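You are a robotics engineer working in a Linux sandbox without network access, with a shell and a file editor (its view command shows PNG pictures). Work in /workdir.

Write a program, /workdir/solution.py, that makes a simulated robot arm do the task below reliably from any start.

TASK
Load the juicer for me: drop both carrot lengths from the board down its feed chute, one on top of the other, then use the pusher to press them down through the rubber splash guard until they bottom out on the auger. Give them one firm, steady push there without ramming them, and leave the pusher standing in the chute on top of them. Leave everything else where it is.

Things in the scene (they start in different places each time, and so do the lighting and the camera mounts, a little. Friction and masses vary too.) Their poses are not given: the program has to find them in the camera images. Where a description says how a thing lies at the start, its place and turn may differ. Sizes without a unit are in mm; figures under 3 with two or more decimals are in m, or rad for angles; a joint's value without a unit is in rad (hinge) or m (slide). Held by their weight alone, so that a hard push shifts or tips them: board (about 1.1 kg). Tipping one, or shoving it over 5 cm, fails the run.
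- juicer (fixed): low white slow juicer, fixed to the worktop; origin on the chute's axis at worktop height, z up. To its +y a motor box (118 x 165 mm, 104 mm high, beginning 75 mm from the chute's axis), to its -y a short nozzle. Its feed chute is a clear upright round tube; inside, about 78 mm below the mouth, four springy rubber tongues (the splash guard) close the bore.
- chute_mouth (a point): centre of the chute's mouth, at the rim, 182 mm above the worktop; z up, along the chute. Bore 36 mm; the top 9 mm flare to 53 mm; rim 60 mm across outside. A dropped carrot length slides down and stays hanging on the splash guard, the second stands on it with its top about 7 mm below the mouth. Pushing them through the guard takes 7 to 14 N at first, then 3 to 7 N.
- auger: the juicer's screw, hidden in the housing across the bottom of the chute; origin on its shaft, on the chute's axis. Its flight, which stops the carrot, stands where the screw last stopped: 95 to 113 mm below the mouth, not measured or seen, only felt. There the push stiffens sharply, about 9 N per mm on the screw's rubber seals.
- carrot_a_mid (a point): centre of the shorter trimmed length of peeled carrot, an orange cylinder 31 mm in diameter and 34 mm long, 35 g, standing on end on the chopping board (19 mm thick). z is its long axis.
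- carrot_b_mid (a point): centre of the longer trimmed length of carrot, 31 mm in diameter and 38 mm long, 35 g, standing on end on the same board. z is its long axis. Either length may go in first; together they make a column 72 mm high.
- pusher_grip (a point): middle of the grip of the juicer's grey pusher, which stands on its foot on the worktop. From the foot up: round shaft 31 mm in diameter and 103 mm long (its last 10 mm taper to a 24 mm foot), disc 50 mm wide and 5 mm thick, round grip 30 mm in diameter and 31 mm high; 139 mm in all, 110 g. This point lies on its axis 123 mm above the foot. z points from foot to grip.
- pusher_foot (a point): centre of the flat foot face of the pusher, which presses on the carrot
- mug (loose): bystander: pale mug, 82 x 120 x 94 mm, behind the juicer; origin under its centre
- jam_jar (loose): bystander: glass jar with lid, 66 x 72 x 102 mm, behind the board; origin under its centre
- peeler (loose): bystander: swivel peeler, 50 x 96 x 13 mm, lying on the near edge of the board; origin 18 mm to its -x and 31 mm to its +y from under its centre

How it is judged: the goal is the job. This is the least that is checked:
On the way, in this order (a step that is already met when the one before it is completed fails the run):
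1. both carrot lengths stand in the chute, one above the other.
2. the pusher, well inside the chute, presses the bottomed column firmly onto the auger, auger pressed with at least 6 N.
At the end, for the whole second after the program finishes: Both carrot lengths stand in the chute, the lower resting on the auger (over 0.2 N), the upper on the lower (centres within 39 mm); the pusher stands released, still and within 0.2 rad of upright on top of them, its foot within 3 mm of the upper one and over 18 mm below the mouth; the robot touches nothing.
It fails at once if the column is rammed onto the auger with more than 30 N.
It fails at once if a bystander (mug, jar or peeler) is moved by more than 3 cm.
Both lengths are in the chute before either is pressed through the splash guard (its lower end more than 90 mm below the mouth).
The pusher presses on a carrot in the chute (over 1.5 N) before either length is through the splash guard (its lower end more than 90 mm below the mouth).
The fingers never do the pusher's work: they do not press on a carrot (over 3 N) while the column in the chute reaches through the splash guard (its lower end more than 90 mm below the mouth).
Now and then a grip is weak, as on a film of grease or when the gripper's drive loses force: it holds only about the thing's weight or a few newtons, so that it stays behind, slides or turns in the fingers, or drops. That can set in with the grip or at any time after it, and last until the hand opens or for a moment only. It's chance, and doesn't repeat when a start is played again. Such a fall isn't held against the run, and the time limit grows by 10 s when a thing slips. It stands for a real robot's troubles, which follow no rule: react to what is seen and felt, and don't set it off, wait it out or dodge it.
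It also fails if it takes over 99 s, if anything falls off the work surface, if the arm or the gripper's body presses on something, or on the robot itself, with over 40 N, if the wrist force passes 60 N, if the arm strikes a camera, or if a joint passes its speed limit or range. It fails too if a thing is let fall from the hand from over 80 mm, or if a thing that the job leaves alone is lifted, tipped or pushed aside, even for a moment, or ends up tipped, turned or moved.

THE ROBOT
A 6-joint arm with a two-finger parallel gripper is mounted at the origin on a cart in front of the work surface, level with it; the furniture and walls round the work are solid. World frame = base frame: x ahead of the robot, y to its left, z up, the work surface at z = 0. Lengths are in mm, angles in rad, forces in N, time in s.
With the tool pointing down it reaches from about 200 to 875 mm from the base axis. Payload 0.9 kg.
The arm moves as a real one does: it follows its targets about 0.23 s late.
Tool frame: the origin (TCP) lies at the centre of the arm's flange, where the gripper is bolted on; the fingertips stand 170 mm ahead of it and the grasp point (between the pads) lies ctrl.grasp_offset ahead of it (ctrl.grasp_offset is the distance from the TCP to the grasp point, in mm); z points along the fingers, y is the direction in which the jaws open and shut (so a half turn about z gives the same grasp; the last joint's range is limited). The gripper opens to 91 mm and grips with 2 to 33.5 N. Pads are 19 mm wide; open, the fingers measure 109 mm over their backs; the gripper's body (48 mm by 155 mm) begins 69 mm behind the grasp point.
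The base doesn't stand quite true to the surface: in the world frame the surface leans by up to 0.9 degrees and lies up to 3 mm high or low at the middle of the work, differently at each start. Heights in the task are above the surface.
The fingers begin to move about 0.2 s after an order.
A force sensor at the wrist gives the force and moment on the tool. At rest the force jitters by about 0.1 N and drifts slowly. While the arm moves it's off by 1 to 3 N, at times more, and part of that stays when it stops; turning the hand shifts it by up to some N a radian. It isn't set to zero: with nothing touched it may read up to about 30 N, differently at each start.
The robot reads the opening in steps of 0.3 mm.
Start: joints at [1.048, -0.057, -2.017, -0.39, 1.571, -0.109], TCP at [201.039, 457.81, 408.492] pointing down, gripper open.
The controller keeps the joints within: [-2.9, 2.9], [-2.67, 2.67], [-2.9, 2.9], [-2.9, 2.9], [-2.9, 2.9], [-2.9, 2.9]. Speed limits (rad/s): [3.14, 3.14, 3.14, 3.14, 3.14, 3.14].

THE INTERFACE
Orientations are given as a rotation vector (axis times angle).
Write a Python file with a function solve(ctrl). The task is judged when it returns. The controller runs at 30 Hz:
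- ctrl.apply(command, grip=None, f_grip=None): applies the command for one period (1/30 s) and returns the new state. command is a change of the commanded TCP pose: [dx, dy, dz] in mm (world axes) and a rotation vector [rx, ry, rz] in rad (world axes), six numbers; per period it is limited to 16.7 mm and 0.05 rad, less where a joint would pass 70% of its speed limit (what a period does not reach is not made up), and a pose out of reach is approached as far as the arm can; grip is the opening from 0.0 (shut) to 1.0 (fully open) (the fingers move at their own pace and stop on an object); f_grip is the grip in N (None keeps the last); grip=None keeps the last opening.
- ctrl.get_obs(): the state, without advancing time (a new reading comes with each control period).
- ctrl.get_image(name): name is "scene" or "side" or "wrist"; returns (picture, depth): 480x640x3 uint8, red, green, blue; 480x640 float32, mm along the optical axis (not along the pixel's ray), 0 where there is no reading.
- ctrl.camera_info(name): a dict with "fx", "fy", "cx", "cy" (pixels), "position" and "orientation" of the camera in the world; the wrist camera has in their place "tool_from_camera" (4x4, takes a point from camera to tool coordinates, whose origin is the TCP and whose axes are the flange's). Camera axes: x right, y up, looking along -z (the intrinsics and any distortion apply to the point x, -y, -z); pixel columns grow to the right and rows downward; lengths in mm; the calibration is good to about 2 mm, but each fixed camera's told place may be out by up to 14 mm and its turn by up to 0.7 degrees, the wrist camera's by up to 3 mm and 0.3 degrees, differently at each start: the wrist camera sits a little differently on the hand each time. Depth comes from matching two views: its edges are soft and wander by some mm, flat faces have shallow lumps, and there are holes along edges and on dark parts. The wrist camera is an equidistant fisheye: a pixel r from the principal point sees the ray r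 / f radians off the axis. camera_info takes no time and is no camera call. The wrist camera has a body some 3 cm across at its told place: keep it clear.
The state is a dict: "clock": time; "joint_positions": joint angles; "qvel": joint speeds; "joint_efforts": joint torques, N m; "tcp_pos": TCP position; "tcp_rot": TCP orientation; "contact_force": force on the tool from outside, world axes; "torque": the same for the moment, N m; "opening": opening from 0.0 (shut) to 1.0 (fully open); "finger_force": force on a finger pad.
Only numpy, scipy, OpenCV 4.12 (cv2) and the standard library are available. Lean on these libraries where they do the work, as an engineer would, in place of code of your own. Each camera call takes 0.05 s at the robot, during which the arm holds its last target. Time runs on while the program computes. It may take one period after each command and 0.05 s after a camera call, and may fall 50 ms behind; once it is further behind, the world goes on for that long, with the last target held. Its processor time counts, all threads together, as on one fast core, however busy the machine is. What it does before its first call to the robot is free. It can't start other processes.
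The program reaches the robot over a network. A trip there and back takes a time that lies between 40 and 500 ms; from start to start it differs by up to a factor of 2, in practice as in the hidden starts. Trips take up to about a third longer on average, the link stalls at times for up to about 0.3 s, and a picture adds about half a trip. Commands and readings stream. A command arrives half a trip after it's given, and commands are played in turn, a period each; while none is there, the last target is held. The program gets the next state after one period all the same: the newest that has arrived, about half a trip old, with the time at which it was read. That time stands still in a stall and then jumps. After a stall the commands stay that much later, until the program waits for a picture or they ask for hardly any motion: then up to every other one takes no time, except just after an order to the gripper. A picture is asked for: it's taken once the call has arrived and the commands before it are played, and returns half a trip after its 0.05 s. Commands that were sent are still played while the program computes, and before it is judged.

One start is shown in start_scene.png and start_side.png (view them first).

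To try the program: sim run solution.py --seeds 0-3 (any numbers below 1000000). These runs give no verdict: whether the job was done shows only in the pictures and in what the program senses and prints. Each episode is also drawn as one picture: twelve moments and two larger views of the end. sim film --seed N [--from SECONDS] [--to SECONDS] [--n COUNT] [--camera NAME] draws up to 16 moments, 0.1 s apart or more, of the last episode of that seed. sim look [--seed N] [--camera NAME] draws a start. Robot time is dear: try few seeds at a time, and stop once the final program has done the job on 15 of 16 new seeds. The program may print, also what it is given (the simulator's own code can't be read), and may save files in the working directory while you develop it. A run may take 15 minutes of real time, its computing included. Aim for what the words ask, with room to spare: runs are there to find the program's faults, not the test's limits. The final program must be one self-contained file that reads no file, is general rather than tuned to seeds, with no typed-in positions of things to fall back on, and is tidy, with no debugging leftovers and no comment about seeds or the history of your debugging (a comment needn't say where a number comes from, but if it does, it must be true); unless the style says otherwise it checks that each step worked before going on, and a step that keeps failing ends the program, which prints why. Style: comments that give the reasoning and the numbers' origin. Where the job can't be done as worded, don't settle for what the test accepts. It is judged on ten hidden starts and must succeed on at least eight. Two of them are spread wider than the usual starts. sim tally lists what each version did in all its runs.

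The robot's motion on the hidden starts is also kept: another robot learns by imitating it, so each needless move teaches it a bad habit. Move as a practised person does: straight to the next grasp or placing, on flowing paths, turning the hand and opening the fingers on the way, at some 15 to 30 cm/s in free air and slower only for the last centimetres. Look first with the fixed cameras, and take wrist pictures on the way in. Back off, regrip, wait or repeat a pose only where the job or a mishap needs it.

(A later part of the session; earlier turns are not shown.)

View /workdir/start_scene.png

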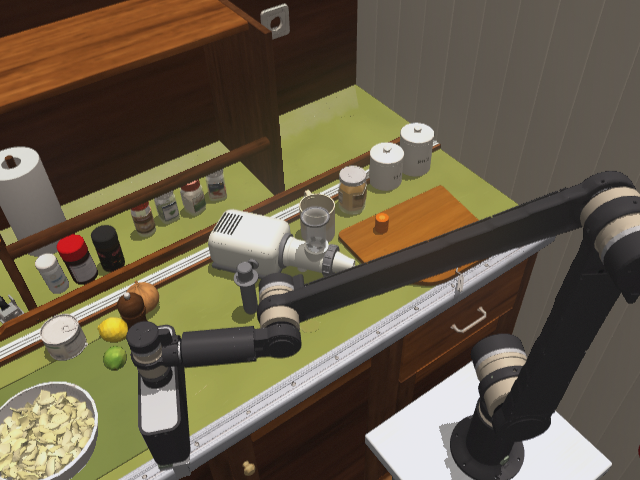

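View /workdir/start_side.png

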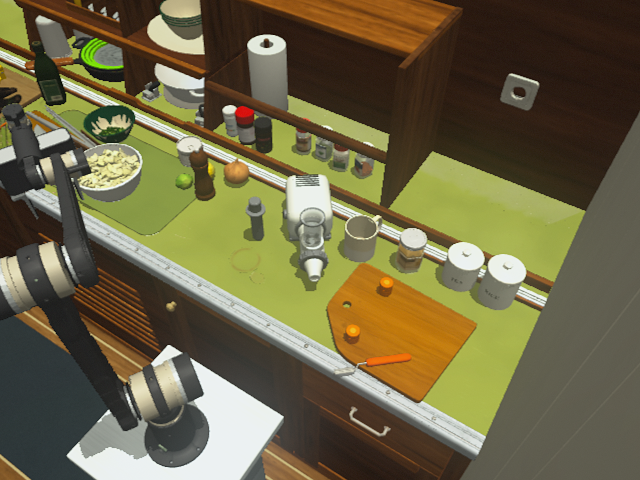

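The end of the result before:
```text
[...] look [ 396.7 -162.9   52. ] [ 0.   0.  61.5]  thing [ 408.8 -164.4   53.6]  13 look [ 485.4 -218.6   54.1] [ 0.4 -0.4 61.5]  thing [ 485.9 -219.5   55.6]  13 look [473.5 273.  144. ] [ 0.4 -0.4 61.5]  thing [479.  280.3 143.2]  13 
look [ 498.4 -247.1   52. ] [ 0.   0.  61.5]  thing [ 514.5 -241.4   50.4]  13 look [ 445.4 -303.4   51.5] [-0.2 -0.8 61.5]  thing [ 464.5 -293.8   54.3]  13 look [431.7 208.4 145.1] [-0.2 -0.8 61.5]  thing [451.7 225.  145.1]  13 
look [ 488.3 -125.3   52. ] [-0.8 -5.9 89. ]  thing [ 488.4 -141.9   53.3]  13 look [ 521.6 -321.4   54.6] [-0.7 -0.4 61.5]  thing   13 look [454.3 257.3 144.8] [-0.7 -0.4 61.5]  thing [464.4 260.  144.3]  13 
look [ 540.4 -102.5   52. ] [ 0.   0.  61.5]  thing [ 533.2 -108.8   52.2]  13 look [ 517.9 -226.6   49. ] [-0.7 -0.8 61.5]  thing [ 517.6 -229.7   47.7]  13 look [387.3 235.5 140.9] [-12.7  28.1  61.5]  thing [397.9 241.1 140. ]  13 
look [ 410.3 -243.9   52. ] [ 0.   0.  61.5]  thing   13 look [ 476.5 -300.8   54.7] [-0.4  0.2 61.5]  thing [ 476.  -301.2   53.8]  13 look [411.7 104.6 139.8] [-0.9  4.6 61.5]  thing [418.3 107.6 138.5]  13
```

```bash
cd /workdir && cat -n solution.py | sed -n 1,520p
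```

```bash
cd /workdir && cat -n solution.py | sed -n '521,$p'
```

```bash
cd /workdir && cat mk.py; sim tally; ls
```

```text
     1	"""Load the juicer: two carrot lengths down the chute, then one steady push with the pusher.
     2	
     3	A fixed camera tells roughly where things are. On the way in to each grasp or placing the wrist
     4	camera fits the thing's known shape to its depth picture. What is in the hand and the chute are
     5	measured by that same camera with the hand turned the same way, so the error of its mount cancels.
     6	The auger is found by feel. A thing that slips out of the hand is looked for, stood up if it has
     7	fallen over, and picked again.
     8	
     9	Units: mm, rad, N, s. "Hand frame": the tool's axes, with the origin at the grasp point.
    10	"""
    11	from collections import deque
    12	from itertools import product
    13	from typing import NamedTuple
    14	
    15	import cv2
    16	import numpy as np
    17	from scipy.optimize import least_squares
    18	from scipy.spatial import cKDTree
    19	from scipy.spatial.distance import cdist
    20	from scipy.spatial.transform import Rotation
    21	
    22	RATE = 30
    23	Z = np.array([0.0, 0.0, 1.0])
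    24	
    25	# Gripper, from the robot's description.
    26	FULL_OPENING = 91.0
    27	TIP = 11.5              # fingertips beyond the grasp point: 170 - 158.5
    28	PAD = 9.5               # half a pad's width
    29	OPENING = 56.0          # 12 mm of air on either side of a 31 mm thing
    30	NARROW_OPENING = 44.0   # for a thing that has come to lie close to another
    31	BACK_OFF = 45.0         # the straight way in to a grasp: over 15 mm more than the fingers' reach
    32	
    33	# Outlines (radius, height from the top), from the task's dimensions. The carrot is the mean of the
    34	# two lengths. The chute's has only the faces seen from above: the rim, the flare and the bore.
    35	CARROT = np.array([(0, -36), (15.5, -36), (15.5, 0), (0, 0)], float)
    36	PUSHER = np.array([(0, -139), (12, -139), (15.5, -129), (15.5, -36), (25, -36), (25, -31),
    37	                   (15, -31), (15, 0), (0, 0)], float)
    38	CHUTE = np.array([(30, -15), (30, 0), (26.5, 0), (18, -9), (18, -40)], float)
    39	MOUTH_HEIGHT = 182.0
    40	
    41	# Speeds, mm/s and rad/s.
    42	TRAVEL_SPEED = 260.0
    43	NEAR_SPEED = 130.0
    44	FINE_SPEED = 60.0
    45	TURN_SPEED = 1.0
    46	
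    47	# The feed stops at PUSH_FORCE and the push ends near 21 N. The guard, once passed, takes 3 to 7 N
    48	# of that, which leaves 14 to 18 N on the auger: midway between firm (6 N) and ramming (30 N).
    49	PUSH_FORCE = 19.0
    50	BOTTOMED_FORCE = 17.5   # more than the guard's 14 N at worst plus the sensor's 3 N of error
    51	
    52	MAX_MISHAPS = 5         # for the carrots together, and again for the pusher
    53	
    54	
    55	class Failure(Exception):
    56	    """The job cannot go on."""
    57	
    58	
    59	class Mishap(Exception):
    60	    """A step went wrong with the hand left empty: look again and retry."""
    61	
    62	
    63	# ---------------------------------------------------------------------------------- geometry
    64	
    65	def unit(v):
    66	    return v / np.linalg.norm(v)
    67	
    68	
    69	def angle_between(a, b):
    70	    return float(np.arccos(np.clip(a @ b, -1, 1)))
    71	
    72	
    73	def apart(points, point):
    74	    """Distance as seen from above."""
    75	    return np.linalg.norm((points - point)[..., :2], axis=-1)
    76	
    77	
    78	def swing(a, b):
    79	    """The shortest rotation that takes direction a to direction b."""
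    80	    return Rotation.align_vectors([b], [a])[0]
    81	
    82	
    83	def pointing_down(up, yaw=0.0):
    84	    """Hand orientation with the fingers against `up`; at yaw 0 the camera is on the far side."""
    85	    return swing(Z, up) * Rotation.from_euler("xz", [np.pi, yaw])
    86	
    87	
    88	class Pose(NamedTuple):
    89	    """Place of the grasp point and orientation of the hand."""
    90	    pos: np.ndarray
    91	    rot: Rotation
    92	
    93	    def shifted(self, by):
    94	        return Pose(self.pos + by, self.rot)
    95	
    96	    def inverse(self):
    97	        return Pose(-self.rot.inv().apply(self.pos), self.rot.inv())
    98	
    99	    def apply(self, points):
   100	        return points @ self.rot.as_matrix().T + self.pos
   101	
   102	    def lowest_tip(self, up):
   103	        """Level of the lowest corner of the fingertips, when they are a little open."""
   104	        corners = np.array([(x, y, TIP) for x in (-PAD, PAD) for y in (-30, 30)])
   105	        return (self.apply(corners) @ up).min()
   106	
   107	
   108	def between(start, goal, count):
   109	    """Evenly spaced poses along the straight way and the shortest turn."""
   110	    turn = (goal.rot * start.rot.inv()).as_rotvec()
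   111	    return [Pose(start.pos + s * (goal.pos - start.pos), Rotation.from_rotvec(s * turn) * start.rot)
   112	            for s in np.linspace(0, 1, count)]
   113	
   114	
   115	def least_turn_first(poses, start):
   116	    return sorted(poses, key=lambda pose: (pose.rot * start.rot.inv()).magnitude())
   117	
   118	
   119	class Solid(NamedTuple):
   120	    """A solid of revolution: its outline, the centre of its top, and its axis, foot to top."""
   121	    outline: np.ndarray
   122	    top: np.ndarray
   123	    axis: np.ndarray
   124	
   125	    @property
   126	    def length(self):
   127	        return -self.outline[:, 1].min()
   128	
   129	    @property
   130	    def foot(self):
   131	        return self.top - self.length * self.axis
   132	
   133	    @property
   134	    def middle(self):
   135	        return self.top - self.length / 2 * self.axis
   136	
   137	    def moved(self, pose):
   138	        return Solid(self.outline, pose.apply(self.top), pose.rot.apply(self.axis))
   139	
   140	    def facing(self, direction):
   141	        """A carrot's ends are alike: call that one the top which points more along `direction`."""
   142	        turned = self.outline is CARROT and self.axis @ direction < 0
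   143	        return Solid(CARROT, self.foot, -self.axis) if turned else self
   144	
   145	    def in_hand(self, hand):
   146	        return self.moved(hand.inverse()).facing(-Z)
   147	
   148	    def radial_axial(self, points):
   149	        """Each point's distance from the axis and height over the top."""
   150	        offset = points - self.top
   151	        axial = offset @ self.axis
   152	        return np.linalg.norm(offset - axial[:, None] * self.axis, axis=1), axial
   153	
   154	    def distance(self, points):
   155	        """Distance of each point from the surface, negative inside."""
   156	        edges = np.diff(self.outline, axis=0)
   157	        offset = np.column_stack(self.radial_axial(points))[:, None] - self.outline[:-1]
   158	        along = np.clip((offset * edges).sum(-1) / (edges ** 2).sum(-1), 0, 1)
   159	        offset = offset - along[..., None] * edges
   160	        nearest = (offset ** 2).sum(-1).argmin(1)
   161	        offset, edge = offset[np.arange(len(points)), nearest], edges[nearest]
   162	        side = np.sign(offset[:, 0] * edge[:, 1] - offset[:, 1] * edge[:, 0])
   163	        return np.linalg.norm(offset, axis=1) * side
   164	
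   165	    def fitted(self, points, may_tilt=True):
   166	        """This solid moved onto the points, and the share of them that then lie on it."""
   167	        points = points[::max(1, len(points) // 400)].astype(float)
   168	        across = swing(Z, self.axis).as_matrix()[:, :2]
   169	
   170	        def trial(x):
   171	            # Tilt is scaled so that all the unknowns move the surface by about as many mm.
   172	            axis = unit(self.axis + across @ x[3:] / 30) if may_tilt else self.axis
   173	            return Solid(self.outline, self.top + x[:3], axis)
   174	
   175	        x = np.zeros(5 if may_tilt else 3)
   176	        # The first loss pulls in from afar; the second ignores the stray depth along edges.
   177	        for loss in ("soft_l1", "cauchy"):
   178	            result = least_squares(lambda x: trial(x).distance(points), x, loss=loss,
   179	                                   max_nfev=12, ftol=1e-3)
   180	            x = result.x
   181	        return trial(x), float(np.mean(np.abs(result.fun) < 1.5))
   182	
   183	
   184	def best_fit(starts, points):
   185	    """The first start that fits clearly, else the best one, or None if none fits."""
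   186	    best, best_share = None, 0.5
   187	    if len(points) >= 40:
   188	        for start in starts:
   189	            solid, share = start.fitted(points)
   190	            if share > best_share:
   191	                best, best_share = solid, share
   192	            if share > 0.8:
   193	                break
   194	    return best
   195	
   196	
   197	# ---------------------------------------------------------------------------------- pictures
   198	
   199	def fit_plane(points, bands):
   200	    """(a, b, c) of z = a x + b y + c, refitted to the points within each narrower band."""
   201	    terms = np.column_stack([points[:, :2], np.ones(len(points))]).astype(float)
   202	    plane = np.array([0, 0, np.median(points[:, 2])])
   203	    for band in bands:
   204	        near = np.abs(points[:, 2] - terms @ plane) < band
   205	        plane = np.linalg.lstsq(terms[near], points[near, 2], rcond=None)[0]
   206	    return plane
   207	
   208	
   209	def thinned(points, cell):
   210	    """One point for each occupied cube of the given size."""
   211	    index = np.floor(points / cell).astype(np.int64) @ np.array([1, 1 << 12, 1 << 24])
   212	    return points[np.unique(index, return_index=True)[1]]
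   213	
   214	
   215	class View:
   216	    """A picture as coloured points in the world frame."""
   217	
   218	    def __init__(self, points, colours, pixel_size, eye, sure=None):
   219	        self.points, self.eye, self.pixel_area, self.sure = points, eye, pixel_size ** 2, sure
   220	        red, green, blue = colours.astype(np.float32).T
   221	        self.brightness = np.maximum(np.maximum(red, green), blue)
   222	        saturation = 1 - np.minimum(np.minimum(red, green), blue) / np.maximum(self.brightness, 1)
   223	        # Ratios of colours hardly change between light and shadow. Hue: 0 is red, 1 is yellow.
   224	        self.hue = (green - blue) / np.maximum(red - blue, 1)
   225	        self.warm = (saturation > 0.45) & (red > blue) & (self.hue < 0.8)
   226	        self.grey = saturation < 0.3
   227	        self.green = (green > 0.93 * red) & (green > 1.25 * blue)
   228	        # The part of the worktop in front of the arm, between its front edge and the shelves.
   229	        self.on_worktop = (points[:, 0] > 260) & (points[:, 0] < 700) & (np.abs(points[:, 1]) < 490)
   230	        self.height = None
   231	
   232	    def worktop_plane(self, bands):
   233	        bare = self.points[self.green & self.on_worktop & (np.abs(self.points[:, 2]) < 45)]
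   234	        if len(bare) < 300:
   235	            raise Failure("the worktop is not in the picture")
   236	        return fit_plane(bare[::max(1, len(bare) // 4000)], bands)
   237	
   238	    def set_plane(self, plane):
   239	        self.height = self.points[:, 2] - self.points[:, :2] @ plane[:2] - plane[2]
   240	
   241	    def blobs(self, mask, least_area, cell=5):
   242	        """Index arrays of the masked points, grouped by what hangs together seen from above."""
   243	        index = np.flatnonzero(mask & self.on_worktop)
   244	        if not len(index):
   245	            return []
   246	        cells = ((self.points[index, :2] - self.points[index, :2].min(0)) / cell).astype(int)
   247	        grid = np.zeros(cells.max(0) + 1, np.uint8)
   248	        grid[tuple(cells.T)] = 1
   249	        labels = cv2.connectedComponents(grid)[1][tuple(cells.T)]
   250	        areas = np.bincount(labels, self.pixel_area[index])
   251	        return [index[labels == label] for label in np.flatnonzero(areas > least_area)]
   252	
   253	    def area(self, blob):
   254	        return self.pixel_area[blob].sum()
   255	
   256	    def spread(self, blob):
   257	        """Standard deviations of a blob across and along it, seen from above."""
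   258	        return np.sqrt(np.abs(np.linalg.eigvalsh(np.cov(self.points[blob, :2].T))))
   259	
   260	    def summit(self, blob):
   261	        """Centre of a blob's highest part."""
   262	        height = self.height[blob]
   263	        return self.points[blob[height > np.percentile(height, 90) - 5]].mean(0)
   264	
   265	    def sighted(self, blob, height):
   266	        """Where the line of sight to a blob passes a known height: surer than distant depth."""
   267	        point = self.points[blob].mean(0)
   268	        ray = point - self.eye
   269	        return point + ray * (height - self.height[blob].mean()) / ray[2]
   270	
   271	
   272	def camera_points(depth, info, stride, fisheye):
   273	    """Points in the camera's frame, for every stride-th pixel."""
   274	    rows, columns = np.mgrid[:depth.shape[0]:stride, :depth.shape[1]:stride].astype(np.float32)
   275	    x, y = (columns - info["cx"]) / info["fx"], (info["cy"] - rows) / info["fy"]
   276	    if fisheye:
   277	        off_axis = np.hypot(x, y) + 1e-6
   278	        x, y = x * np.tan(off_axis) / off_axis, y * np.tan(off_axis) / off_axis
   279	    return np.stack([x, y, -np.ones_like(x)], -1) * depth[::stride, ::stride, None]
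   280	
   281	
   282	def fixed_view(picture, depth, info):
   283	    """A fixed camera's view, with the worktop put at z = 0: its told pose is too rough for heights."""
   284	    valid = depth > 0
   285	    camera = Pose(np.asarray(info["position"]), Rotation.from_rotvec(info["orientation"]))
   286	    view = View(camera.apply(camera_points(depth, info, 1, False)[valid]), picture[valid],
   287	                depth[valid] / info["fx"], camera.pos)
   288	    view.set_plane(view.worktop_plane((30, 12, 6)))
   289	    view.points[:, 2] = view.height
   290	    return view
   291	
   292	
   293	def wrist_view(picture, depth, info, hand, opening, grasp_offset):
   294	    """The wrist camera's view at half resolution, without the gripper itself."""
   295	    mount = np.asarray(info["tool_from_camera"])
   296	    eye = mount[:3, 3] - grasp_offset * Z
   297	    seen = camera_points(depth, info, 2, True)
   298	    points = seen @ mount[:3, :3].T + eye
   299	    x, y, z = np.abs(points[..., 0]), np.abs(points[..., 1]), points[..., 2]
   300	    valid = depth[::2, ::2] > 0
   301	    fingers = (x < 25) & (y > opening / 2 - 1) & (y < opening / 2 + 30) & (z < TIP + 1)
   302	    body = (x < 50) & (y < 100) & (z < -40)
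   303	    # Widened by two pixels, for the depth that trails off behind the gripper's edges.
   304	    valid &= cv2.dilate((valid & (fingers | body)).astype(np.uint8), np.ones((5, 5))) == 0
   305	    distance = np.linalg.norm(seen, axis=2)
   306	    pixel_size = 2 * distance / info["fx"]
   307	    # Behind every edge the depth trails off into mid-air. Sure are the points where it is level.
   308	    sure = cv2.morphologyEx(distance, cv2.MORPH_GRADIENT, np.ones((3, 3))) < 3 * pixel_size + 1
   309	    return View(hand.apply(points[valid]), picture[::2, ::2][valid], pixel_size[valid],
   310	                hand.apply(eye), sure[valid])
   311	
   312	
   313	def sight_board_and_carrots(view):
   314	    """The board's centre (or None) and the carrots' tops, from a fixed camera.
   315	
   316	    At that distance depth barely shows a carrot, but it is redder than the board by about 0.12
   317	    in hue. So is the peeler's handle, which is long and thin."""
   318	    boards = view.blobs(view.warm & (view.height > 6) & (view.height < 28), 20000)
   319	    if not boards:
   320	        return None, []
   321	    board = max(boards, key=view.area)
   322	    outline = cv2.convexHull(view.points[board, :2].astype(np.float32))
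   323	    redder = view.warm & (view.hue < np.median(view.hue[board]) - 0.06) & (view.height < 80)
   324	    tops = []
   325	    for blob in sorted(view.blobs(redder & (view.height > 10), 400), key=view.area, reverse=True):
   326	        middle = view.sighted(blob, 34)     # a carrot's middle, standing on the board
   327	        if view.spread(blob)[1] < 19 and cv2.pointPolygonTest(outline, middle[:2], True) > -10:
   328	            tops.append(middle + 18 * Z)
   329	    return view.points[board].mean(0), tops[:2]
   330	
   331	
   332	def sight_mouth(view):
   333	    """The chute's mouth from a fixed camera: the only pale thing of its height on the worktop."""
   334	    pale = view.grey & (view.brightness > 70) & (np.abs(view.height - MOUTH_HEIGHT) < 27)
   335	    blobs = [blob for blob in view.blobs(pale, 600) if view.spread(blob)[1] < 28]
   336	    return view.sighted(max(blobs, key=view.area), MOUTH_HEIGHT) if blobs else None
   337	
   338	
   339	def standing_pusher(view):
   340	    """The blob of the pusher standing on the worktop, or None: grey, slim and about 139 mm high.
   341	
   342	    The second cut is above the motor box (104 mm), in case the two run together; up there the
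   343	    knob of a white canister's lid would pass too, but for its brightness."""
   344	    for cut, brightest in ((85, 256), (112, 200)):
   345	        blobs = [blob for blob in view.blobs(view.grey & (view.height > cut), 300)
   346	                 if view.spread(blob)[1] < 18 and 118 < np.percentile(view.height[blob], 95) < 150
   347	                 and np.median(view.brightness[blob]) < brightest]
   348	        if blobs:
   349	            return min(blobs, key=lambda blob: np.median(view.brightness[blob]))
   350	    return None
   351	
   352	
   353	def carrot_tops(view):
   354	    """Tops of the carrot-sized orange lumps in a wrist view.
   355	
   356	    The first cut passes over the peeler on the board; the second, just over the board, also
   357	    catches a carrot that lies on the worktop (31 mm)."""
   358	    tops = []
   359	    for cut in (37, 23):
   360	        for blob in view.blobs(view.warm & (view.height > cut), 400):
   361	            across, along = view.spread(blob)
   362	            top = view.summit(blob)
   363	            if (across > 5 and along < 15 and view.area(blob) < 2400
   364	                    and np.percentile(view.brightness[blob], 75) > 80   # not dark wood
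   365	                    and all(np.linalg.norm(top - other) > 20 for other in tops)):
   366	                tops.append(top)
   367	    return tops
   368	
   369	
   370	def fit_carrot(view, top, up):
   371	    """The carrot whose highest part is at `top`, standing or lying."""
   372	    points = view.points[view.warm]
   373	    points = points[(apart(points, top) < 27) & (np.abs(points[:, 2] - top[2] + 7) < 17)]
   374	    starts = [Solid(CARROT, top, up)]
   375	    for heading in np.arange(4) * np.pi / 4:
   376	        axis = np.array([np.cos(heading), np.sin(heading), 0])
   377	        starts.append(Solid(CARROT, top - 14 * up + 18 * axis, axis))
   378	    carrot = best_fit(starts, points)
   379	    return carrot and carrot.facing(up)
   380	
   381	
   382	def fit_fallen_pusher(points):
   383	    """The pusher in any attitude: it lies along the points' longest extent, one way or the other."""
   384	    centre = points.mean(0)
   385	    axis = np.linalg.eigh(np.cov(points.T))[1][:, 2]
   386	    fits = []
   387	    for direction in (axis, -axis):
   388	        # The camera sees the upper side, so the axis runs some 10 mm under the points.
   389	        end = centre + direction * np.percentile((points - centre) @ direction, 99) - 10 * Z
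   390	        fits.append(Solid(PUSHER, end, direction).fitted(points))
   391	    pusher, share = max(fits, key=lambda fit: fit[1])
   392	    return pusher if share > 0.55 and np.ptp(points @ axis) > 90 else None
   393	
   394	
   395	def fit_chute(view, guess, up):
   396	    """The chute near `guess`, or None. Half of the rim is enough, if a carrot hides the rest."""
   397	    points = view.points[view.grey & (np.abs(view.height - MOUTH_HEIGHT + 3) < 8)]
   398	    points = points[apart(points, guess) < 75]
   399	    if len(points) < 80:
   400	        return None
   401	    # Start from the centre that has the most points on the flare and rim, 18 to 30 mm away.
   402	    centres = guess[:2] + np.mgrid[-42:43:3, -42:43:3].reshape(2, -1).T
   403	    radius = cdist(centres, points[::max(1, len(points) // 200), :2])
   404	    centre = centres[np.exp(-((radius - 25) / 6) ** 2).sum(1).argmax()]
   405	    start = Solid(CHUTE, np.append(centre, np.percentile(points[:, 2], 90)), up)
   406	    chute, share = start.fitted(points, may_tilt=False)
   407	    return chute if share > 0.6 else None
   408	
   409	
   410	def carrots_in_chute(view, chute):
   411	    """How many lengths stand in the chute, told by the top face that is seen through the mouth.
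   412	
   413	    One length on the guard has its top 40 to 44 mm down, two have theirs 7 mm down."""
   414	    radial, axial = chute.radial_axial(view.points[view.warm])
   415	    depths = -axial[(radial < 14) & (axial < 40) & (axial > -65)]
   416	    if len(depths) < 15:
   417	        return 0
   418	    depth = np.median(depths)
   419	    return 1 if depth > 25 else 2 if depth > 1 else None    # None: one is stuck in the mouth
   420	
   421	
   422	# ---------------------------------------------------------------------------------- the robot
   423	
   424	def arm_spheres(hand, grasp_offset):
   425	    """Spheres (x, y, z, radius) round wrist and forearm, or None if the pose is an awkward one.
   426	
   427	    The link lengths were fitted to logged joint angles and TCP poses; the radius is a generous
   428	    guess from the pictures."""
   429	    side_offset, shoulder_height, upper_arm, forearm, wrist_link, flange = (
   430	        54.5, 207.25, 400.85, 395.53, 154.0, 48.76)
   431	    wrist = hand.apply(-(grasp_offset + flange) * Z)
   432	    reach = np.hypot(*wrist[:2])
   433	    if reach < 200:
   434	        return None
   435	    base = Rotation.from_euler("z", np.arctan2(wrist[1], wrist[0]) - np.arcsin(side_offset / reach))
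   436	    pitch, roll, twist = (base.inv() * hand.rot * Rotation.from_euler("x", np.pi)).as_euler("YXZ")
   437	    joint4 = wrist - wrist_link * base.apply([np.cos(pitch), 0, -np.sin(pitch)])
   438	    out, _, high = base.inv().apply(joint4) - shoulder_height * Z
   439	    bend = np.arccos(np.clip((out ** 2 + high ** 2 - upper_arm ** 2 - forearm ** 2)
   440	                             / (2 * upper_arm * forearm), -1, 1))
   441	    slope = (np.arctan2(out, high) + bend
   442	             - np.arctan2(forearm * np.sin(bend), upper_arm + forearm * np.cos(bend)))
   443	    # Well inside the joints' 2.9 rad, off the wrist's singularity, and off the arm's own base.
   444	    if (not 0.3 < bend < 2.7 or abs(pitch + np.pi / 2 - slope) > 2.1 or abs(roll) > 1.1
   445	            or abs(twist) > 2.2 or out < 140 or joint4[2] < 65):
   446	        return None
   447	    to_elbow = -base.apply([np.sin(slope), 0, np.cos(slope)])
   448	    centres = np.vstack([np.linspace(wrist, joint4, 4), joint4 + 60 * to_elbow])
   449	    return np.column_stack([centres, np.full(len(centres), 42.0)])
   450	
   451	
   452	def gripper_spheres(opening):
   453	    """Spheres (x, y, z, radius) in the hand frame that cover the fingers, body and camera."""
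   454	    spheres = [(76, 10, -138, 22), (45, 5, -138, 22)]
   455	    for side in (-1, 1):
   456	        spheres += [(x, side * (opening / 2 + 4.5), z, 5.5) for x in (-5, 5) for z in (7, -2, -11)]
   457	        spheres += [(0, side * (opening / 2 + 7), -28, 12), (0, side * (opening / 2 + 12), -52, 18)]
   458	    spheres += [(x, y, z, 14) for x in (-12, 12) for y in np.linspace(-66, 66, 8)
   459	                for z in (-80, -102, -124, -146)]
   460	    return np.array(spheres, float)
   461	
   462	
   463	class Arm:
   464	    """Streams smooth motions to the robot and keeps its newest readings."""
   465	
   466	    def __init__(self, ctrl):
   467	        self.ctrl = ctrl
   468	        self.state = ctrl.get_obs()
   469	        self.target = self.measured()
   470	        self.order = {}
   471	        self.jaws = FULL_OPENING
   472	        self.forces = deque(maxlen=12)
   473	        self.zero = np.zeros(3)
   474	
   475	    def measured(self):
   476	        rot = Rotation.from_rotvec(self.state["tcp_rot"])
   477	        return Pose(self.state["tcp_pos"] + rot.apply(self.ctrl.grasp_offset * Z), rot)
   478	
   479	    @property
   480	    def opening(self):
   481	        return self.state["opening"] * FULL_OPENING
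   482	
   483	    def tare(self):
   484	        self.zero = np.median(self.forces, axis=0)
   485	
   486	    def force(self):
   487	        """Force on the hand since the last tare, in world axes, averaged over 0.1 s."""
   488	        return self.target.rot.apply(np.mean(list(self.forces)[-3:], axis=0) - self.zero)
   489	
   490	    def open(self, opening=OPENING):
   491	        self.jaws = opening
   492	        self.order = {"grip": opening / FULL_OPENING}
   493	
   494	    def shut(self, force):
   495	        self.jaws = 31.0
   496	        self.order = {"grip": 0.0, "f_grip": force}
   497	
   498	    def step(self, pose):
   499	        flange = -self.ctrl.grasp_offset * Z
   500	        shift = pose.apply(flange) - self.target.apply(flange)
   501	        turn = (pose.rot * self.target.rot.inv()).as_rotvec()
   502	        self.state = self.ctrl.apply(np.concatenate([shift, turn]), **self.order)
   503	        self.target, self.order = pose, {}
   504	        # The sensor's offset turns with the hand, so forces are kept in the hand's axes.
   505	        self.forces.append(Rotation.from_rotvec(self.state["tcp_rot"]).inv()
   506	                           .apply(self.state["contact_force"]))
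   507	
   508	    def hold(self, seconds, until=lambda: False):
   509	        """Stand still; True as soon as `until` holds."""
   510	        for _ in range(round(seconds * RATE)):
   511	            self.step(self.target)
   512	            if until():
   513	                return True
   514	        return False
   515	
   516	    def move(self, legs, blend=0.4, stop=lambda: False):
   517	        """Run through (pose, speed) legs in one flowing motion; False if `stop` cut it short.
   518	
   519	        The legs are sampled at constant speed and smoothed over `blend` seconds, which rounds
   520	        the corners and eases in and out."""
```

```text
   521	        start = self.target.rot
   522	        knots, times = [np.append(self.target.pos, np.zeros(3))], [0.0]
   523	        for pose, speed in legs:
   524	            knots.append(np.append(pose.pos, (pose.rot * start.inv()).as_rotvec()))
   525	            change = knots[-1] - knots[-2]
   526	            times.append(times[-1] + max(np.linalg.norm(change[:3]) / speed,
   527	                                         np.linalg.norm(change[3:]) / TURN_SPEED, 1e-6))
   528	        window = np.hanning(round(blend * RATE) + 2)[1:-1]
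   529	        clock = np.arange(1 - len(window), times[-1] * RATE + len(window)) / RATE
   530	        path = np.column_stack([np.convolve(np.interp(clock, times, column), window / window.sum(),
   531	                                            "valid") for column in np.transpose(knots)])
   532	        at, pace, last = 0.0, 1.0, len(path) - 1
   533	        while at < last and pace > 0.1:
   534	            at = min(at + pace, last)
   535	            point = path[int(at)] + (at % 1) * (path[min(int(at) + 1, last)] - path[int(at)])
   536	            self.step(Pose(point[:3], Rotation.from_rotvec(point[3:]) * start))
   537	            if pace < 1 or stop():
   538	                pace -= 0.2     # brake along the path within five periods
   539	        return pace == 1
   540	
   541	    def look(self, settle=0.27):
   542	        """A wrist view. The arm trails its target, and needs `settle` to come within about 1 mm
   543	        of it; without that, only what is in the hand is measured truly."""
   544	        self.hold(settle)
   545	        picture, depth = self.ctrl.get_image("wrist")
   546	        self.state = self.ctrl.get_obs()
   547	        if settle:
   548	            self.target = self.measured()   # the commands are relative: keep count of them true
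   549	        return wrist_view(picture, depth, self.ctrl.camera_info("wrist"), self.target,
   550	                          self.opening, self.ctrl.grasp_offset)
   551	
   552	
   553	# ---------------------------------------------------------------------------------- the job
   554	
   555	class Job:
   556	    def __init__(self, ctrl):
   557	        self.ctrl = ctrl
   558	        self.arm = Arm(ctrl)
   559	        self.plane = None       # the worktop, once the wrist camera has measured it
   560	        self.up = Z
   561	        self.scenery = None     # points of all that stands about, roughly, from a fixed camera
   562	        self.seen = np.zeros((0, 3))    # the same, finely, as far as the wrist camera has seen it
   563	        self.before = None      # `seen` as it was when the pusher was first taken
   564	        self.board = None
   565	        self.carrots = []       # tops of the carrots still to fetch
   566	        self.pusher = None      # top of the pusher, if its place is known
   567	        self.mouth = None       # the mouth's centre
   568	        self.chute = None       # the chute, once measured from straight over it
   569	        self.loaded = 0
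   570	        self.held = None        # the solid in the hand, in the hand frame
   571	        self.home = None        # where the last thing stood when it was taken: a flat, free place
   572	
   573	    # ------------------------------------------------------------------ looking
   574	
   575	    def survey(self):
   576	        """Rough places from the side camera. The arm starts in the scene camera's way, so that
   577	        one is asked only if the chute or the carrots are missing."""
   578	        for name in ("side", "scene"):
   579	            view = fixed_view(*self.ctrl.get_image(name), self.ctrl.camera_info(name))
   580	            if self.scenery is None:
   581	                x, y, z = view.points.T
   582	                robot = (x < 330) & (z > 150)
   583	                self.scenery = thinned(view.points[(x > 260) & (x < 900) & (np.abs(y) < 650)
   584	                                                   & (z > 10) & (z < 550) & ~robot], 12)
   585	                if (blob := standing_pusher(view)) is not None:
   586	                    self.pusher = view.sighted(blob, 120) + 19 * Z  # the blob centres on the grip
   587	            if not self.carrots:
   588	                board, self.carrots = sight_board_and_carrots(view)
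   589	                self.board = self.board if board is None else board
   590	            if self.mouth is None:
   591	                self.mouth = sight_mouth(view)
   592	            if self.carrots and self.mouth is not None:
   593	                break
   594	        if self.mouth is None or self.board is None:
   595	            raise Failure("the fixed cameras do not show the chute and the board")
   596	
   597	    def look(self, settle=0.27):
   598	        """A wrist view with its heights over the worktop; what it shows is remembered."""
   599	        view = self.arm.look(settle)
   600	        if self.plane is None:
   601	            self.register(view)
   602	        view.set_plane(self.plane)
   603	        if self.held is None:
   604	            points = view.points[view.sure & (view.height > -5) & (apart(view.points, view.eye) < 400)]
   605	            # Not the stray depth round the gripper's own edges.
   606	            own = np.abs(self.arm.target.inverse().apply(points) + 60 * Z) < [45, 90, 80 + TIP]
   607	            self.seen = thinned(np.vstack([points[~own.all(axis=1)], self.seen]), 4)
   608	        return view
   609	
   610	    def register(self, view):
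   611	        """Take the worktop from the first wrist view, and shift what the fixed camera told by
   612	        the error which the carrots reveal in it."""
   613	        self.plane = view.worktop_plane((10, 4, 2))
   614	        self.up = unit(np.append(-self.plane[:2], 1))
   615	        view.set_plane(self.plane)
   616	        shifts = [(top - rough) * [1, 1, 0] for top in carrot_tops(view) for rough in self.carrots]
   617	        # 14 mm and 0.7 degrees at 1.4 m come to about 30 mm. The true shift suits both carrots.
   618	        shift = min((s for s in shifts if np.linalg.norm(s) < 40), default=np.zeros(3),
   619	                    key=lambda s: (-sum(np.linalg.norm(s - t) < 15 for t in shifts), s @ s))
   620	
   621	        def corrected(points):
   622	            points = points + shift
   623	            return points + np.multiply.outer(points[..., :2] @ self.plane[:2] + self.plane[2], Z)
   624	
   625	        self.scenery, self.mouth = corrected(self.scenery), corrected(self.mouth)
   626	        self.carrots = [corrected(top) for top in self.carrots]
   627	        self.pusher = None if self.pusher is None else corrected(self.pusher)
   628	
   629	    def find_chute(self, view):
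   630	        """Measure the chute past the held carrot. Should that hide it, look from higher up."""
   631	        self.chute = fit_chute(view, self.mouth, self.up)
   632	        if self.chute is None or apart(self.chute.top, self.mouth) > 18:
   633	            self.arm.move([(self.arm.target.shifted([-30, 0, 40]), NEAR_SPEED)])
   634	            self.chute = fit_chute(self.look(), self.mouth, self.up)
   635	        if self.chute is None:
   636	            raise Failure("the wrist camera does not find the chute's mouth")
   637	        self.mouth = self.chute.top
   638	
   639	    def count_loaded(self, view):
   640	        """Count what is in the chute, from a view down its mouth with the hand empty."""
   641	        self.chute = fit_chute(view, self.mouth, self.up) or self.chute
   642	        if self.chute:
   643	            self.mouth = self.chute.top
   644	            count = carrots_in_chute(view, self.chute)
   645	            self.loaded = self.loaded if count is None else count
   646	
   647	    def over_chute(self, point, within):
   648	        return apart(point, self.mouth) < within
   649	
   650	    def upright(self, thing):
   651	        return angle_between(thing.axis, self.up) < 0.35
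   652	
   653	    def loose_carrots(self, view):
   654	        """Tops of the carrots in a view that are not down the chute, nearest to the hand first."""
   655	        def plausible(top):
   656	            if self.over_chute(top, 30) and top[2] < self.mouth[2] + 5:
   657	                return False
   658	            # A carrot is carried from the board to the chute. Further off there are onions and
   659	            # other orange things; higher than on the board it can only rest on the juicer.
   660	            return self.over_chute(top, 200) or (apart(top, self.board) < 330 and top[2] < 75)
   661	
   662	        return sorted(filter(plausible, carrot_tops(view)),
   663	                      key=lambda top: apart(top, self.arm.target.pos))
   664	
   665	    def find_carrot(self, view):
   666	        """The carrot nearest to the hand, measured."""
   667	        for top in self.loose_carrots(view):
   668	            if carrot := fit_carrot(view, top, self.up):
   669	                return carrot
   670	        return None
   671	
   672	    def find_pusher(self, view):
   673	        """The pusher: standing on the worktop, standing in the chute, or fallen."""
   674	        blobs = [blob for blob in view.blobs(view.grey & (view.points[:, 2] > self.mouth[2] + 15), 600)
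   675	                 if self.over_chute(view.summit(blob), 30)]
   676	        for blob in [*blobs, standing_pusher(view)]:
   677	            if blob is not None and (pusher := best_fit([Solid(PUSHER, view.summit(blob), self.up)],
   678	                                                        view.points[blob])):
   679	                return pusher
   680	        if self.before is None:
   681	            return None
   682	        # A fallen pusher is something grey and long where bare worktop or board was seen before.
   683	        bare = cKDTree(self.before[self.height(self.before) < 22, :2])
   684	        new = view.grey & view.sure & view.on_worktop & (view.height > 12) & (view.height < 145)
   685	        points = view.points[new]
   686	        new[new] = ((bare.query(points[:, :2], distance_upper_bound=12)[0] < 12)
   687	                    & (cKDTree(self.before).query(points, distance_upper_bound=8)[0] > 8))
   688	        for blob in sorted(view.blobs(new, 1000, cell=8), key=view.area, reverse=True)[:3]:
   689	            pusher = fit_fallen_pusher(view.points[blob])
   690	            # It cannot lie in the worktop, nor float over it.
   691	            if pusher and -6 < self.resting_level(pusher) - self.plane[2] < 24:
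   692	                return pusher
   693	        return None
   694	
   695	    def height(self, points):
   696	        return points[:, 2] - points[:, :2] @ self.plane[:2] - self.plane[2]
   697	
   698	    def lookouts(self, offsets):
   699	        """Wrist views for finding a lost thing: from here, then from places round the mouth."""
   700	        yield self.look()
   701	        for offset in offsets:
   702	            self.travel(Pose(self.mouth + offset, pointing_down(self.up)), self.way_out(), arrive=0)
   703	            yield self.look()
   704	
   705	    def measure_held(self, view):
   706	        """Update where the held thing sits in the hand: it may have slid or turned."""
   707	        colour = view.warm if self.held.outline is CARROT else view.grey
   708	        points = self.arm.target.inverse().apply(view.points[colour])
   709	        points = points[(np.abs(points[:, 1]) < 30) & (np.linalg.norm(points, axis=1) < 160)]
   710	        points = points[self.held.distance(points) < 25]
   711	        # The jaws leave it free only to slide down and to turn about their own axis.
   712	        starts = [self.held.moved(Pose(slide * Z, Rotation.from_euler("y", turn)))
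   713	                  for slide, turn in ((0, 0), (10, 0), (5, 0.4), (5, -0.4))]
   714	        self.held = best_fit(starts, points) or self.held
   715	
   716	    # ------------------------------------------------------------------ moving
   717	
   718	    def chute_points(self):
   719	        """Points round the chute, whose clear wall the cameras show only in part."""
   720	        angles, depths = np.meshgrid(np.arange(24) * np.pi / 12, np.arange(0, 80, 8))
   721	        radii = np.where(depths < 10, 30, 22)
   722	        return self.mouth + np.stack([radii * np.cos(angles), radii * np.sin(angles), -depths],
   723	                                     -1).reshape(-1, 3)
   724	
   725	    def spheres(self, hand, opening, held):
   726	        """Spheres round the gripper, what it holds and the arm; None for an awkward pose."""
   727	        arm = arm_spheres(hand, self.ctrl.grasp_offset)
   728	        if arm is None:
   729	            return None
   730	        local = gripper_spheres(opening)
   731	        if held:
   732	            centres = np.linspace(held.top - 16 * held.axis, held.foot + 16 * held.axis, 5)
   733	            local = np.vstack([local, np.column_stack([centres, np.full(5, 16.0)])])
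   734	        return np.vstack([np.column_stack([hand.apply(local[:, :3]), local[:, 3]]), arm])
   735	
   736	    def lift_needed(self, hand):
   737	        """How far a pose must be raised to pass over the things on the worktop."""
   738	        margin = 25     # for the fixed camera's remaining error and the rounding of corners
   739	        spheres = self.spheres(hand, self.arm.jaws, self.held)
   740	        if spheres is None:
   741	            return 0.0
   742	        needed = spheres[:, 3] + margin - spheres[:, 2]
   743	        things = np.vstack([self.scenery, self.chute_points()])
   744	        things = things[(things[:, 2] < MOUTH_HEIGHT + 25)      # walls and shelves go higher
   745	                        & (things[:, 2] > -needed.max()) & (apart(things, hand.pos) < 400)]
   746	        under = cdist(spheres[:, :2], things[:, :2]) < spheres[:, 3:] + margin
   747	        return max(0.0, (np.where(under, things[:, 2], 0).max(axis=1, initial=0) + needed).max())
   748	
   749	    def route(self, start, goal, speed=TRAVEL_SPEED):
   750	        """Legs from start to over goal: straight seen from above, and in height the taut string
   751	        over whatever stands in between."""
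   752	        poses = between(start, goal, 15)
   753	        lifts = np.array([self.lift_needed(pose) for pose in poses])
   754	        corners = [0]
   755	        while (i := corners[-1]) < len(poses) - 1:
   756	            slopes = (lifts[i + 1:] - lifts[i]) / np.arange(1, len(poses) - i)
   757	            corners.append(i + 1 + int(slopes.argmax()))
   758	        return [(poses[i].shifted(lifts[i] * Z), speed) for i in corners]
   759	
   760	    def travel(self, goal, leave, arrive=15, stop=lambda: False):
   761	        """Go to `goal` in one motion: out along `leave`, over the scenery, and straight down for
   762	        the last `arrive` mm."""
   763	        start = self.arm.target.shifted(leave)
   764	        legs = [(start, 1.5 * NEAR_SPEED), *self.route(start, goal.shifted(arrive * self.up)),
< truncated lines 245-495 >
... shows only once the arm has caught up.
  1016	            arm.hold(0.7, until=lambda: self.lost()
  1017	                     or np.linalg.norm(arm.measured().pos - arm.target.pos) < 6)
  1018	            self.check_held()
  1019	            print("the grip has weakened: taking hold again")
  1020	            arm.tare()
  1021	            arm.move([(start, FINE_SPEED)], blend=0.25,
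  1022	                     stop=lambda: self.lost() or arm.force() @ self.up > 8)
  1023	            self.check_held(lowering=True)
  1024	            arm.open(NARROW_OPENING)
  1025	            arm.hold(1.0, until=lambda: arm.opening > NARROW_OPENING - 2.5)
  1026	            if arm.target.pos[2] > start.pos[2] + 0.5:
  1027	                arm.move([(start, FINE_SPEED)], blend=0.25)
  1028	            self.squeeze()
  1029	        self.check_held()
  1030	
  1031	    def upright_over(self, place, rot, held):
  1032	        """The hand's pose, near orientation `rot`, that holds a solid upright with its foot at
  1033	        `place`. A lean within the measurement's scatter (3 degrees) is left as it is."""
  1034	        axis = rot.apply(held.axis)
  1035	        if angle_between(axis, self.up) > 0.06:
  1036	            rot = swing(axis, self.up) * rot
  1037	        return Pose(place - rot.apply(held.foot), rot)
  1038	
  1039	    def resting_pose(self, rot, held, stand):
  1040	        """The hand's pose with a solid on the free place: upright if `stand`, else as it is held."""
  1041	        if stand:
  1042	            return self.upright_over(self.home, rot, held)
  1043	        thing = held.moved(Pose(self.home, rot))
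  1044	        sunk = self.home @ self.up - self.resting_level(thing)
  1045	        return Pose(self.home - (thing.middle - self.home) * [1, 1, 0] + sunk * self.up, rot)
  1046	
  1047	    def placing(self, start, held, stand):
  1048	        """A resting pose with room for the robot, to be reached from `start`; None if there is none."""
  1049	        rot = self.resting_pose(start.rot, held, stand).rot
  1050	        poses = [self.resting_pose(Rotation.from_rotvec(self.up * yaw) * rot, held, stand)
  1051	                 .shifted(3 * self.up) for yaw in np.radians(np.arange(0, 360, 20))]
  1052	        choice = self.roomiest([(pose, OPENING) for pose in least_turn_first(poses, start)],
  1053	                               self.home, self.home @ self.up, 2, held,
  1054	                               usable=lambda hand: self.can_turn(start, hand))
  1055	        return choice and choice[0]
  1056	
  1057	    def set_down(self, stand):
  1058	        """Put the held thing on the free place. Returns the point over which to look for it."""
  1059	        hand = self.placing(self.arm.target, self.held, stand)
  1060	        if hand is None:
  1061	            raise Failure("there is no room to set the thing down")
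  1062	        self.carry(hand.shifted(25 * self.up))
  1063	        if stand:
  1064	            self.measure_held(self.look(settle=0))
  1065	        hand = self.resting_pose(hand.rot, self.held, stand)
  1066	        self.arm.tare()
  1067	        # Aimed 1 mm low, to be sure of touching; the arm gives that much with a few newtons.
  1068	        self.arm.move([(hand.shifted(10 * self.up), FINE_SPEED), (hand.shifted(-self.up), 25)],
  1069	                      stop=lambda: self.lost() or self.arm.force() @ self.up > 6)
  1070	        self.check_held(lowering=True)
  1071	        top = self.summit(self.held.moved(hand))
  1072	        self.arm.hold(0.1)
  1073	        self.let_go()
  1074	        self.back_off()
  1075	        return top
  1076	
  1077	    def pick(self, top, find):
  1078	        """Take hold of the thing expected at `top`, so that it hangs upright from the fingers."""
  1079	        for _ in range(4):
  1080	            thing, view = self.approach(top, find)
  1081	            self.vacate(thing, view)
  1082	            # On a thing lodged in the flare the fingertips must come close to the rim.
  1083	            least = 1 if self.over_chute(thing.middle, 25) else 4
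  1084	            if self.upright(thing):
  1085	                if self.grip(thing, self.upright_grasps(thing), least):
  1086	                    return
  1087	            elif self.grip(thing, self.leaning_grasps(thing), least, stand=True):
  1088	                print("it has fallen over: standing it up")
  1089	                top = self.set_down(stand=True)
  1090	                continue
  1091	            if not self.grip(thing, self.fetching_grasps(thing), least=0, stand=False):
  1092	                raise Failure("there is no room for the hand where the thing is")
  1093	            print("it is in a tight corner: fetching it out")
  1094	            top = self.set_down(stand=False)
  1095	        raise Mishap("the thing does not stay standing")
  1096	
  1097	    def bring_to_chute(self, gap):
  1098	        """Carry the held thing to `gap` over the mouth and measure how it sits in the hand there."""
  1099	        level = pointing_down(self.up)
  1100	        self.carry(Pose(self.mouth + gap * self.up - level.apply(self.held.foot), level))
  1101	        # The arm need be still only while the chute itself has yet to be measured.
  1102	        view = self.look(settle=0 if self.chute else 0.33)
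  1103	        self.check_held()
  1104	        self.measure_held(view)
  1105	        if self.chute is None:
  1106	            self.find_chute(view)
  1107	        if angle_between(self.held.axis, -Z) > 0.6:
  1108	            self.set_down(stand=True)
  1109	            raise Mishap("the thing had turned in the fingers and was set down")
  1110	
  1111	    # ------------------------------------------------------------------ carrots
  1112	
  1113	    def drop_in(self):
  1114	        """Lower the held carrot into the mouth, let it go, and see it lie in the chute."""
  1115	        hand = self.upright_over(self.mouth, self.arm.target.rot, self.held)
  1116	        # Down until the fingertips are 5 mm over the rim: the carrot's end is then in the bore,
  1117	        # under 70 mm from the guard. One that has slid out goes no deeper than 28 mm, which is
  1118	        # short of a length already in there.
  1119	        depth = min(hand.lowest_tip(self.up) - self.mouth @ self.up - 5, 28)
  1120	        self.arm.tare()
  1121	        lowered = self.arm.move([(hand.shifted(14 * self.up), NEAR_SPEED),
  1122	                                 (hand.shifted(-depth * self.up), FINE_SPEED)],
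  1123	                                stop=lambda: self.lost() or self.arm.force() @ self.up > 8)
  1124	        if not lowered:
  1125	            # Gone already, or it bears on the flare, which guides it in once the fingers are off.
  1126	            self.arm.move([(Pose(self.arm.measured().pos, hand.rot), FINE_SPEED)], blend=0.2)
  1127	        before = self.loaded
  1128	        self.let_go()
  1129	        for _ in range(2):      # the first picture may catch it still sliding
  1130	            self.count_loaded(self.look(settle=0.1))
  1131	            if self.loaded == before + 1:
  1132	                return
  1133	        if self.loaded <= before:
  1134	            raise Mishap("the carrot is not seen in the chute")
  1135	
  1136	    def search_carrots(self):
  1137	        # First from the board's side of the juicer, where it most likely fell.
  1138	        for view in self.lookouts([(0, -130, 60), (0, 0, 100), (0, -280, 60), (-30, 130, 60)]):
  1139	            if self.over_chute(self.arm.target.pos, 40):
  1140	                self.count_loaded(view)
  1141	            self.carrots = [top for top in self.loose_carrots(view)
  1142	                            if fit_carrot(view, top, self.up)]
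  1143	            if self.carrots or self.loaded == 2:
  1144	                return
  1145	        raise Failure("a carrot is nowhere to be seen")
  1146	
  1147	    def load_carrots(self):
  1148	        # The nearer one first. Should the fixed cameras show none, the wrist camera looks.
  1149	        self.carrots.sort(key=lambda top: np.linalg.norm(top - self.mouth))
  1150	        mishaps = 0
  1151	        while self.loaded < 2:
  1152	            try:
  1153	                if self.carrots or self.plane is None:
  1154	                    self.pick(self.carrots.pop(0) if self.carrots else self.board + 80 * Z,
  1155	                              self.find_carrot)
  1156	                    taken = self.held.moved(self.arm.target).top
  1157	                    self.carrots = [top for top in self.carrots if apart(top, taken) > 25]
  1158	                    self.bring_to_chute(gap=32)
  1159	                    self.drop_in()
  1160	                else:
  1161	                    self.search_carrots()
  1162	            except Mishap as mishap:
  1163	                print(f"carrot: {mishap}")
  1164	                self.carrots, mishaps = [], mishaps + 1
  1165	                if mishaps > MAX_MISHAPS:
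  1166	                    raise Failure("loading the carrots keeps going wrong") from mishap
  1167	
  1168	    # ------------------------------------------------------------------ pusher
  1169	
  1170	    def push(self):
  1171	        """Feed the pusher down until the column stands firm on the auger, hold it there, and take
  1172	        the load off again. True if it ended on the auger.
  1173	
  1174	        The force is read some 0.5 s after the command that caused it. But the arm gives (arm and
  1175	        auger together measured 1.5 N/mm), and the feed slows as the force grows, so the force
  1176	        rises only a few newtons after the feed has stopped."""
  1177	        arm, line, speed, tilt = self.arm, self.arm.target, 0.0, 0.0
  1178	        across = unit(np.cross(Z, line.pos))
  1179	        recent = deque(maxlen=round(0.6 * RATE))
  1180	        # With the fingers down on the disc the foot is 108 mm beyond their tips, and the auger
  1181	        # stops it 41 mm under the mouth at the latest; 10 mm more are allowed.
  1182	        lowest = self.mouth @ self.up + 108 - 41 - 10
  1183	        bottomed = False
  1184	        for _ in range(15 * RATE):
  1185	            force, hand = arm.force() @ self.up, arm.measured()
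  1186	            recent.append((arm.state["clock"], force, hand.pos @ self.up))
  1187	            clocks, forces, levels = np.transpose(recent)
  1188	            if forces.min() > BOTTOMED_FORCE and np.ptp(levels) < 0.7 and np.ptp(clocks) > 0.45:
  1189	                depth = (self.mouth - hand.apply(self.held.foot)) @ self.up
  1190	                print(f"pushed with {forces.mean():.1f} N, foot {depth:.1f} mm under the mouth")
  1191	                bottomed = depth > 17   # the auger stops it at 23 mm or more; higher up, it jams
  1192	                break
  1193	            if self.lost() or hand.lowest_tip(self.up) < lowest:
  1194	                break
  1195	            # Should the readings stall, 16 mm of lead on the last one cannot make over about 30 N.
  1196	            feeding = force < PUSH_FORCE and (hand.pos - line.pos) @ self.up < 16
  1197	            wanted = min(12.0, 0.55 * (PUSH_FORCE + 4 - force)) if feeding else 0.0
  1198	            speed += 0.3 * (wanted - speed)
  1199	            line = line.shifted(-speed / RATE * self.up)
  1200	            # The load bends the wrist outwards (measured: 1.2 mrad/N), which would rub the pusher
  1201	            # on the bore. Bend it back, about the flange.
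  1202	            tilt += 0.2 * (0.0011 * max(force, 0) - tilt)
  1203	            flange = line.apply(-self.ctrl.grasp_offset * Z)
  1204	            bend = Rotation.from_rotvec(tilt * across)
  1205	            arm.step(Pose(flange + bend.apply(line.pos - flange), bend * line.rot))
  1206	        # Unload before opening, or the hand would spring down onto the disc and the auger's seals
  1207	        # would flick the column up, to hang in the guard. The extra 6 mm are for the seals' 2 mm
  1208	        # of rebound and the 4 mm that the arm's servo has wound up.
  1209	        sag = (arm.measured().pos - line.pos) @ self.up
  1210	        arm.move([(line.shifted((sag + 6) * self.up), 35)], blend=0.3)
  1211	        arm.hold(0.5, until=lambda: arm.force() @ self.up < 10)
  1212	        return bottomed
  1213	
  1214	    def press(self):
  1215	        """Enter the chute with the held pusher, push, and leave it standing there."""
  1216	        if not self.over_chute(self.held.moved(self.arm.target).foot, 15):
  1217	            self.bring_to_chute(gap=40)
  1218	            hand = self.upright_over(self.mouth, self.arm.target.rot, self.held)
  1219	            self.arm.tare()
  1220	            # To just over the upper carrot, which is 7 mm down.
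  1221	            self.arm.move([(hand.shifted(15 * self.up), NEAR_SPEED),
  1222	                           (hand.shifted(-3 * self.up), FINE_SPEED)],
  1223	                          stop=lambda: self.lost() or self.arm.force() @ self.up > 8)
  1224	            self.check_held(lowering=True)
  1225	        bottomed = self.push()
  1226	        self.let_go()
  1227	        self.back_off()
  1228	        pusher = self.find_pusher(self.look())
  1229	        if pusher is None or not self.over_chute(pusher.foot, 15):
  1230	            raise Mishap("the pusher is not standing in the chute")
  1231	        depth, lean = (self.mouth - pusher.foot) @ self.up, angle_between(pusher.axis, self.up)
  1232	        print(f"pusher left with its foot {depth:.1f} mm under the mouth, leaning {lean:.2f} rad")
  1233	        if not bottomed or depth < 19 or lean > 0.17:
  1234	            raise Mishap("the push did not end on the auger")
  1235	
  1236	    def search_pusher(self):
  1237	        # High enough to pass over it, should it stand in the chute.
  1238	        for view in self.lookouts([(0, 150, 180), (0, -150, 180), (0, 320, 180)]):
  1239	            if pusher := self.find_pusher(view):
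  1240	                return self.summit(pusher)
  1241	        raise Failure("the pusher is nowhere to be seen")
  1242	
  1243	    def press_carrots(self):
  1244	        for _ in range(MAX_MISHAPS + 1):
  1245	            try:
  1246	                self.pick(self.search_pusher() if self.pusher is None else self.pusher,
  1247	                          self.find_pusher)
  1248	                self.press()
  1249	                return
  1250	            except Mishap as mishap:
  1251	                print(f"pusher: {mishap}")
  1252	                self.pusher = None
  1253	        raise Failure("pressing the carrots down keeps going wrong")
  1254	
  1255	
  1256	def solve(ctrl):
  1257	    job = Job(ctrl)
  1258	    try:
  1259	        job.survey()
  1260	        job.load_carrots()
  1261	        job.press_carrots()
  1262	        print("done: both carrots are down on the auger, with the pusher standing on them")
  1263	    except Failure as failure:
  1264	        print(f"stopped: {failure}")
```

```text
import sys
# dev wrapper: solution + recorder (+ optional forced drop: a brief opening of the fingers)
tag=sys.argv[1];drop=sys.argv[2] if len(sys.argv)>2 else 'None'
src=open('solution.py').read()+'\n'+open('rec.py').read()+'''
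_solve=solve
DROP=%s
import builtins
class Faulty(Rec):
    n=0;since=None;plan=None;wait=0;f=None
    def get_image(s,n):
        s.pic=getattr(s,'z',0);return Rec.get_image(s,n)
    def apply(s,cmd,grip=None,f_grip=None):
        if grip==0.0: s.n+=1;s.since=0;s.z=0;s.pic=0;s.f=f_grip
        elif grip is not None: s.since=None;s.wait=0
        if s.since is not None and DROP:
            s.z+=np.linalg.norm(cmd[:3])
            w=DROP.get(s.n)
            if isinstance(w,tuple):
                if s.z>w[0]: s.since=None;f_grip=2.;print('  [forced weak]')
            elif w is not None and (s.z>w if w>0 else s.pic and s.z-s.pic>-w-1):
                s.since=None;s.wait=7;grip=.42;print('  [forced drop]')
        if s.wait:
            s.wait-=1
            if not s.wait: grip=0.0
        return Rec.apply(s,cmd,grip,f_grip)
def solve(c0):
    global print
    c=Faulty(c0,'%s')
    print=lambda *a:builtins.print('%%.1f'%%c0.get_obs()['clock'],*a)
    try: _solve(c)
    finally: c.put()
'''%(drop,tag)
open('dev.py','w').write(src)
version 1, probe.py: 8 runs, on seeds 0-7; peak wrist force 0 N, highest fall 0 mm, largest shift of a thing to be left alone 0 mm
version 2, probe2.py: 2 runs, on seeds 0-1; peak wrist force 6 N, highest fall 37 mm, largest shift of a thing to be left alone 0 mm
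version 3, dev.py: 3 runs, on seeds 0-2; peak wrist force 19 N, highest fall 45 mm, largest shift of a thing to be left alone 0 mm
version 4, dev.py: 4 runs, on seeds 3-6; peak wrist force 19 N, highest fall 53 mm, largest shift of a thing to be left alone 0 mm
version 5, dev.py: 3 runs, on seeds 7-9; peak wrist force 64 N, highest fall 72 mm, largest shift of a thing to be left alone 0 mm
version 6, dev.py: 3 runs, on seeds 7-9; peak wrist force 19 N, highest fall 78 mm, largest shift of a thing to be left alone 0 mm
version 7, dev.py: 3 runs, on seeds 10-12; peak wrist force 62 N, highest fall 86 mm, largest shift of a thing to be left alone 0 mm
version 8, dev.py: 3 runs, on seeds 10-12; peak wrist force 20 N, highest fall 85 mm, largest shift of a thing to be left alone 0 mm
version 9, dev.py: 8 runs, on seeds 13-20; peak wrist force 20 N, highest fall 53 mm, largest shift of a thing to be left alone 0 mm
version 10, dev.py: 2 runs, on seeds 21-22; peak wrist force 20 N, highest fall 45 mm, largest shift of a thing to be left alone 0 mm
version 11, dev.py: 2 runs, on seeds 23-24; peak wrist force 19 N, highest fall 53 mm, largest shift of a thing to be left alone 0 mm
The program as it stands hasn't run.
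coarse.py
crops.py
d2.py
d3.py
d4.py
d5.py
data
dbg.py
dev.py
ed.py
fit1.py
fit2.py
kin.py
load.py
m.py
m2.py
m3.py
mk.py
off1.py
pics
plot.py
probe.py
probe2.py
pushlog.py
rec.py
replay.py
settle.py
sheet.py
solution.py
start_scene.png
start_side.png
```

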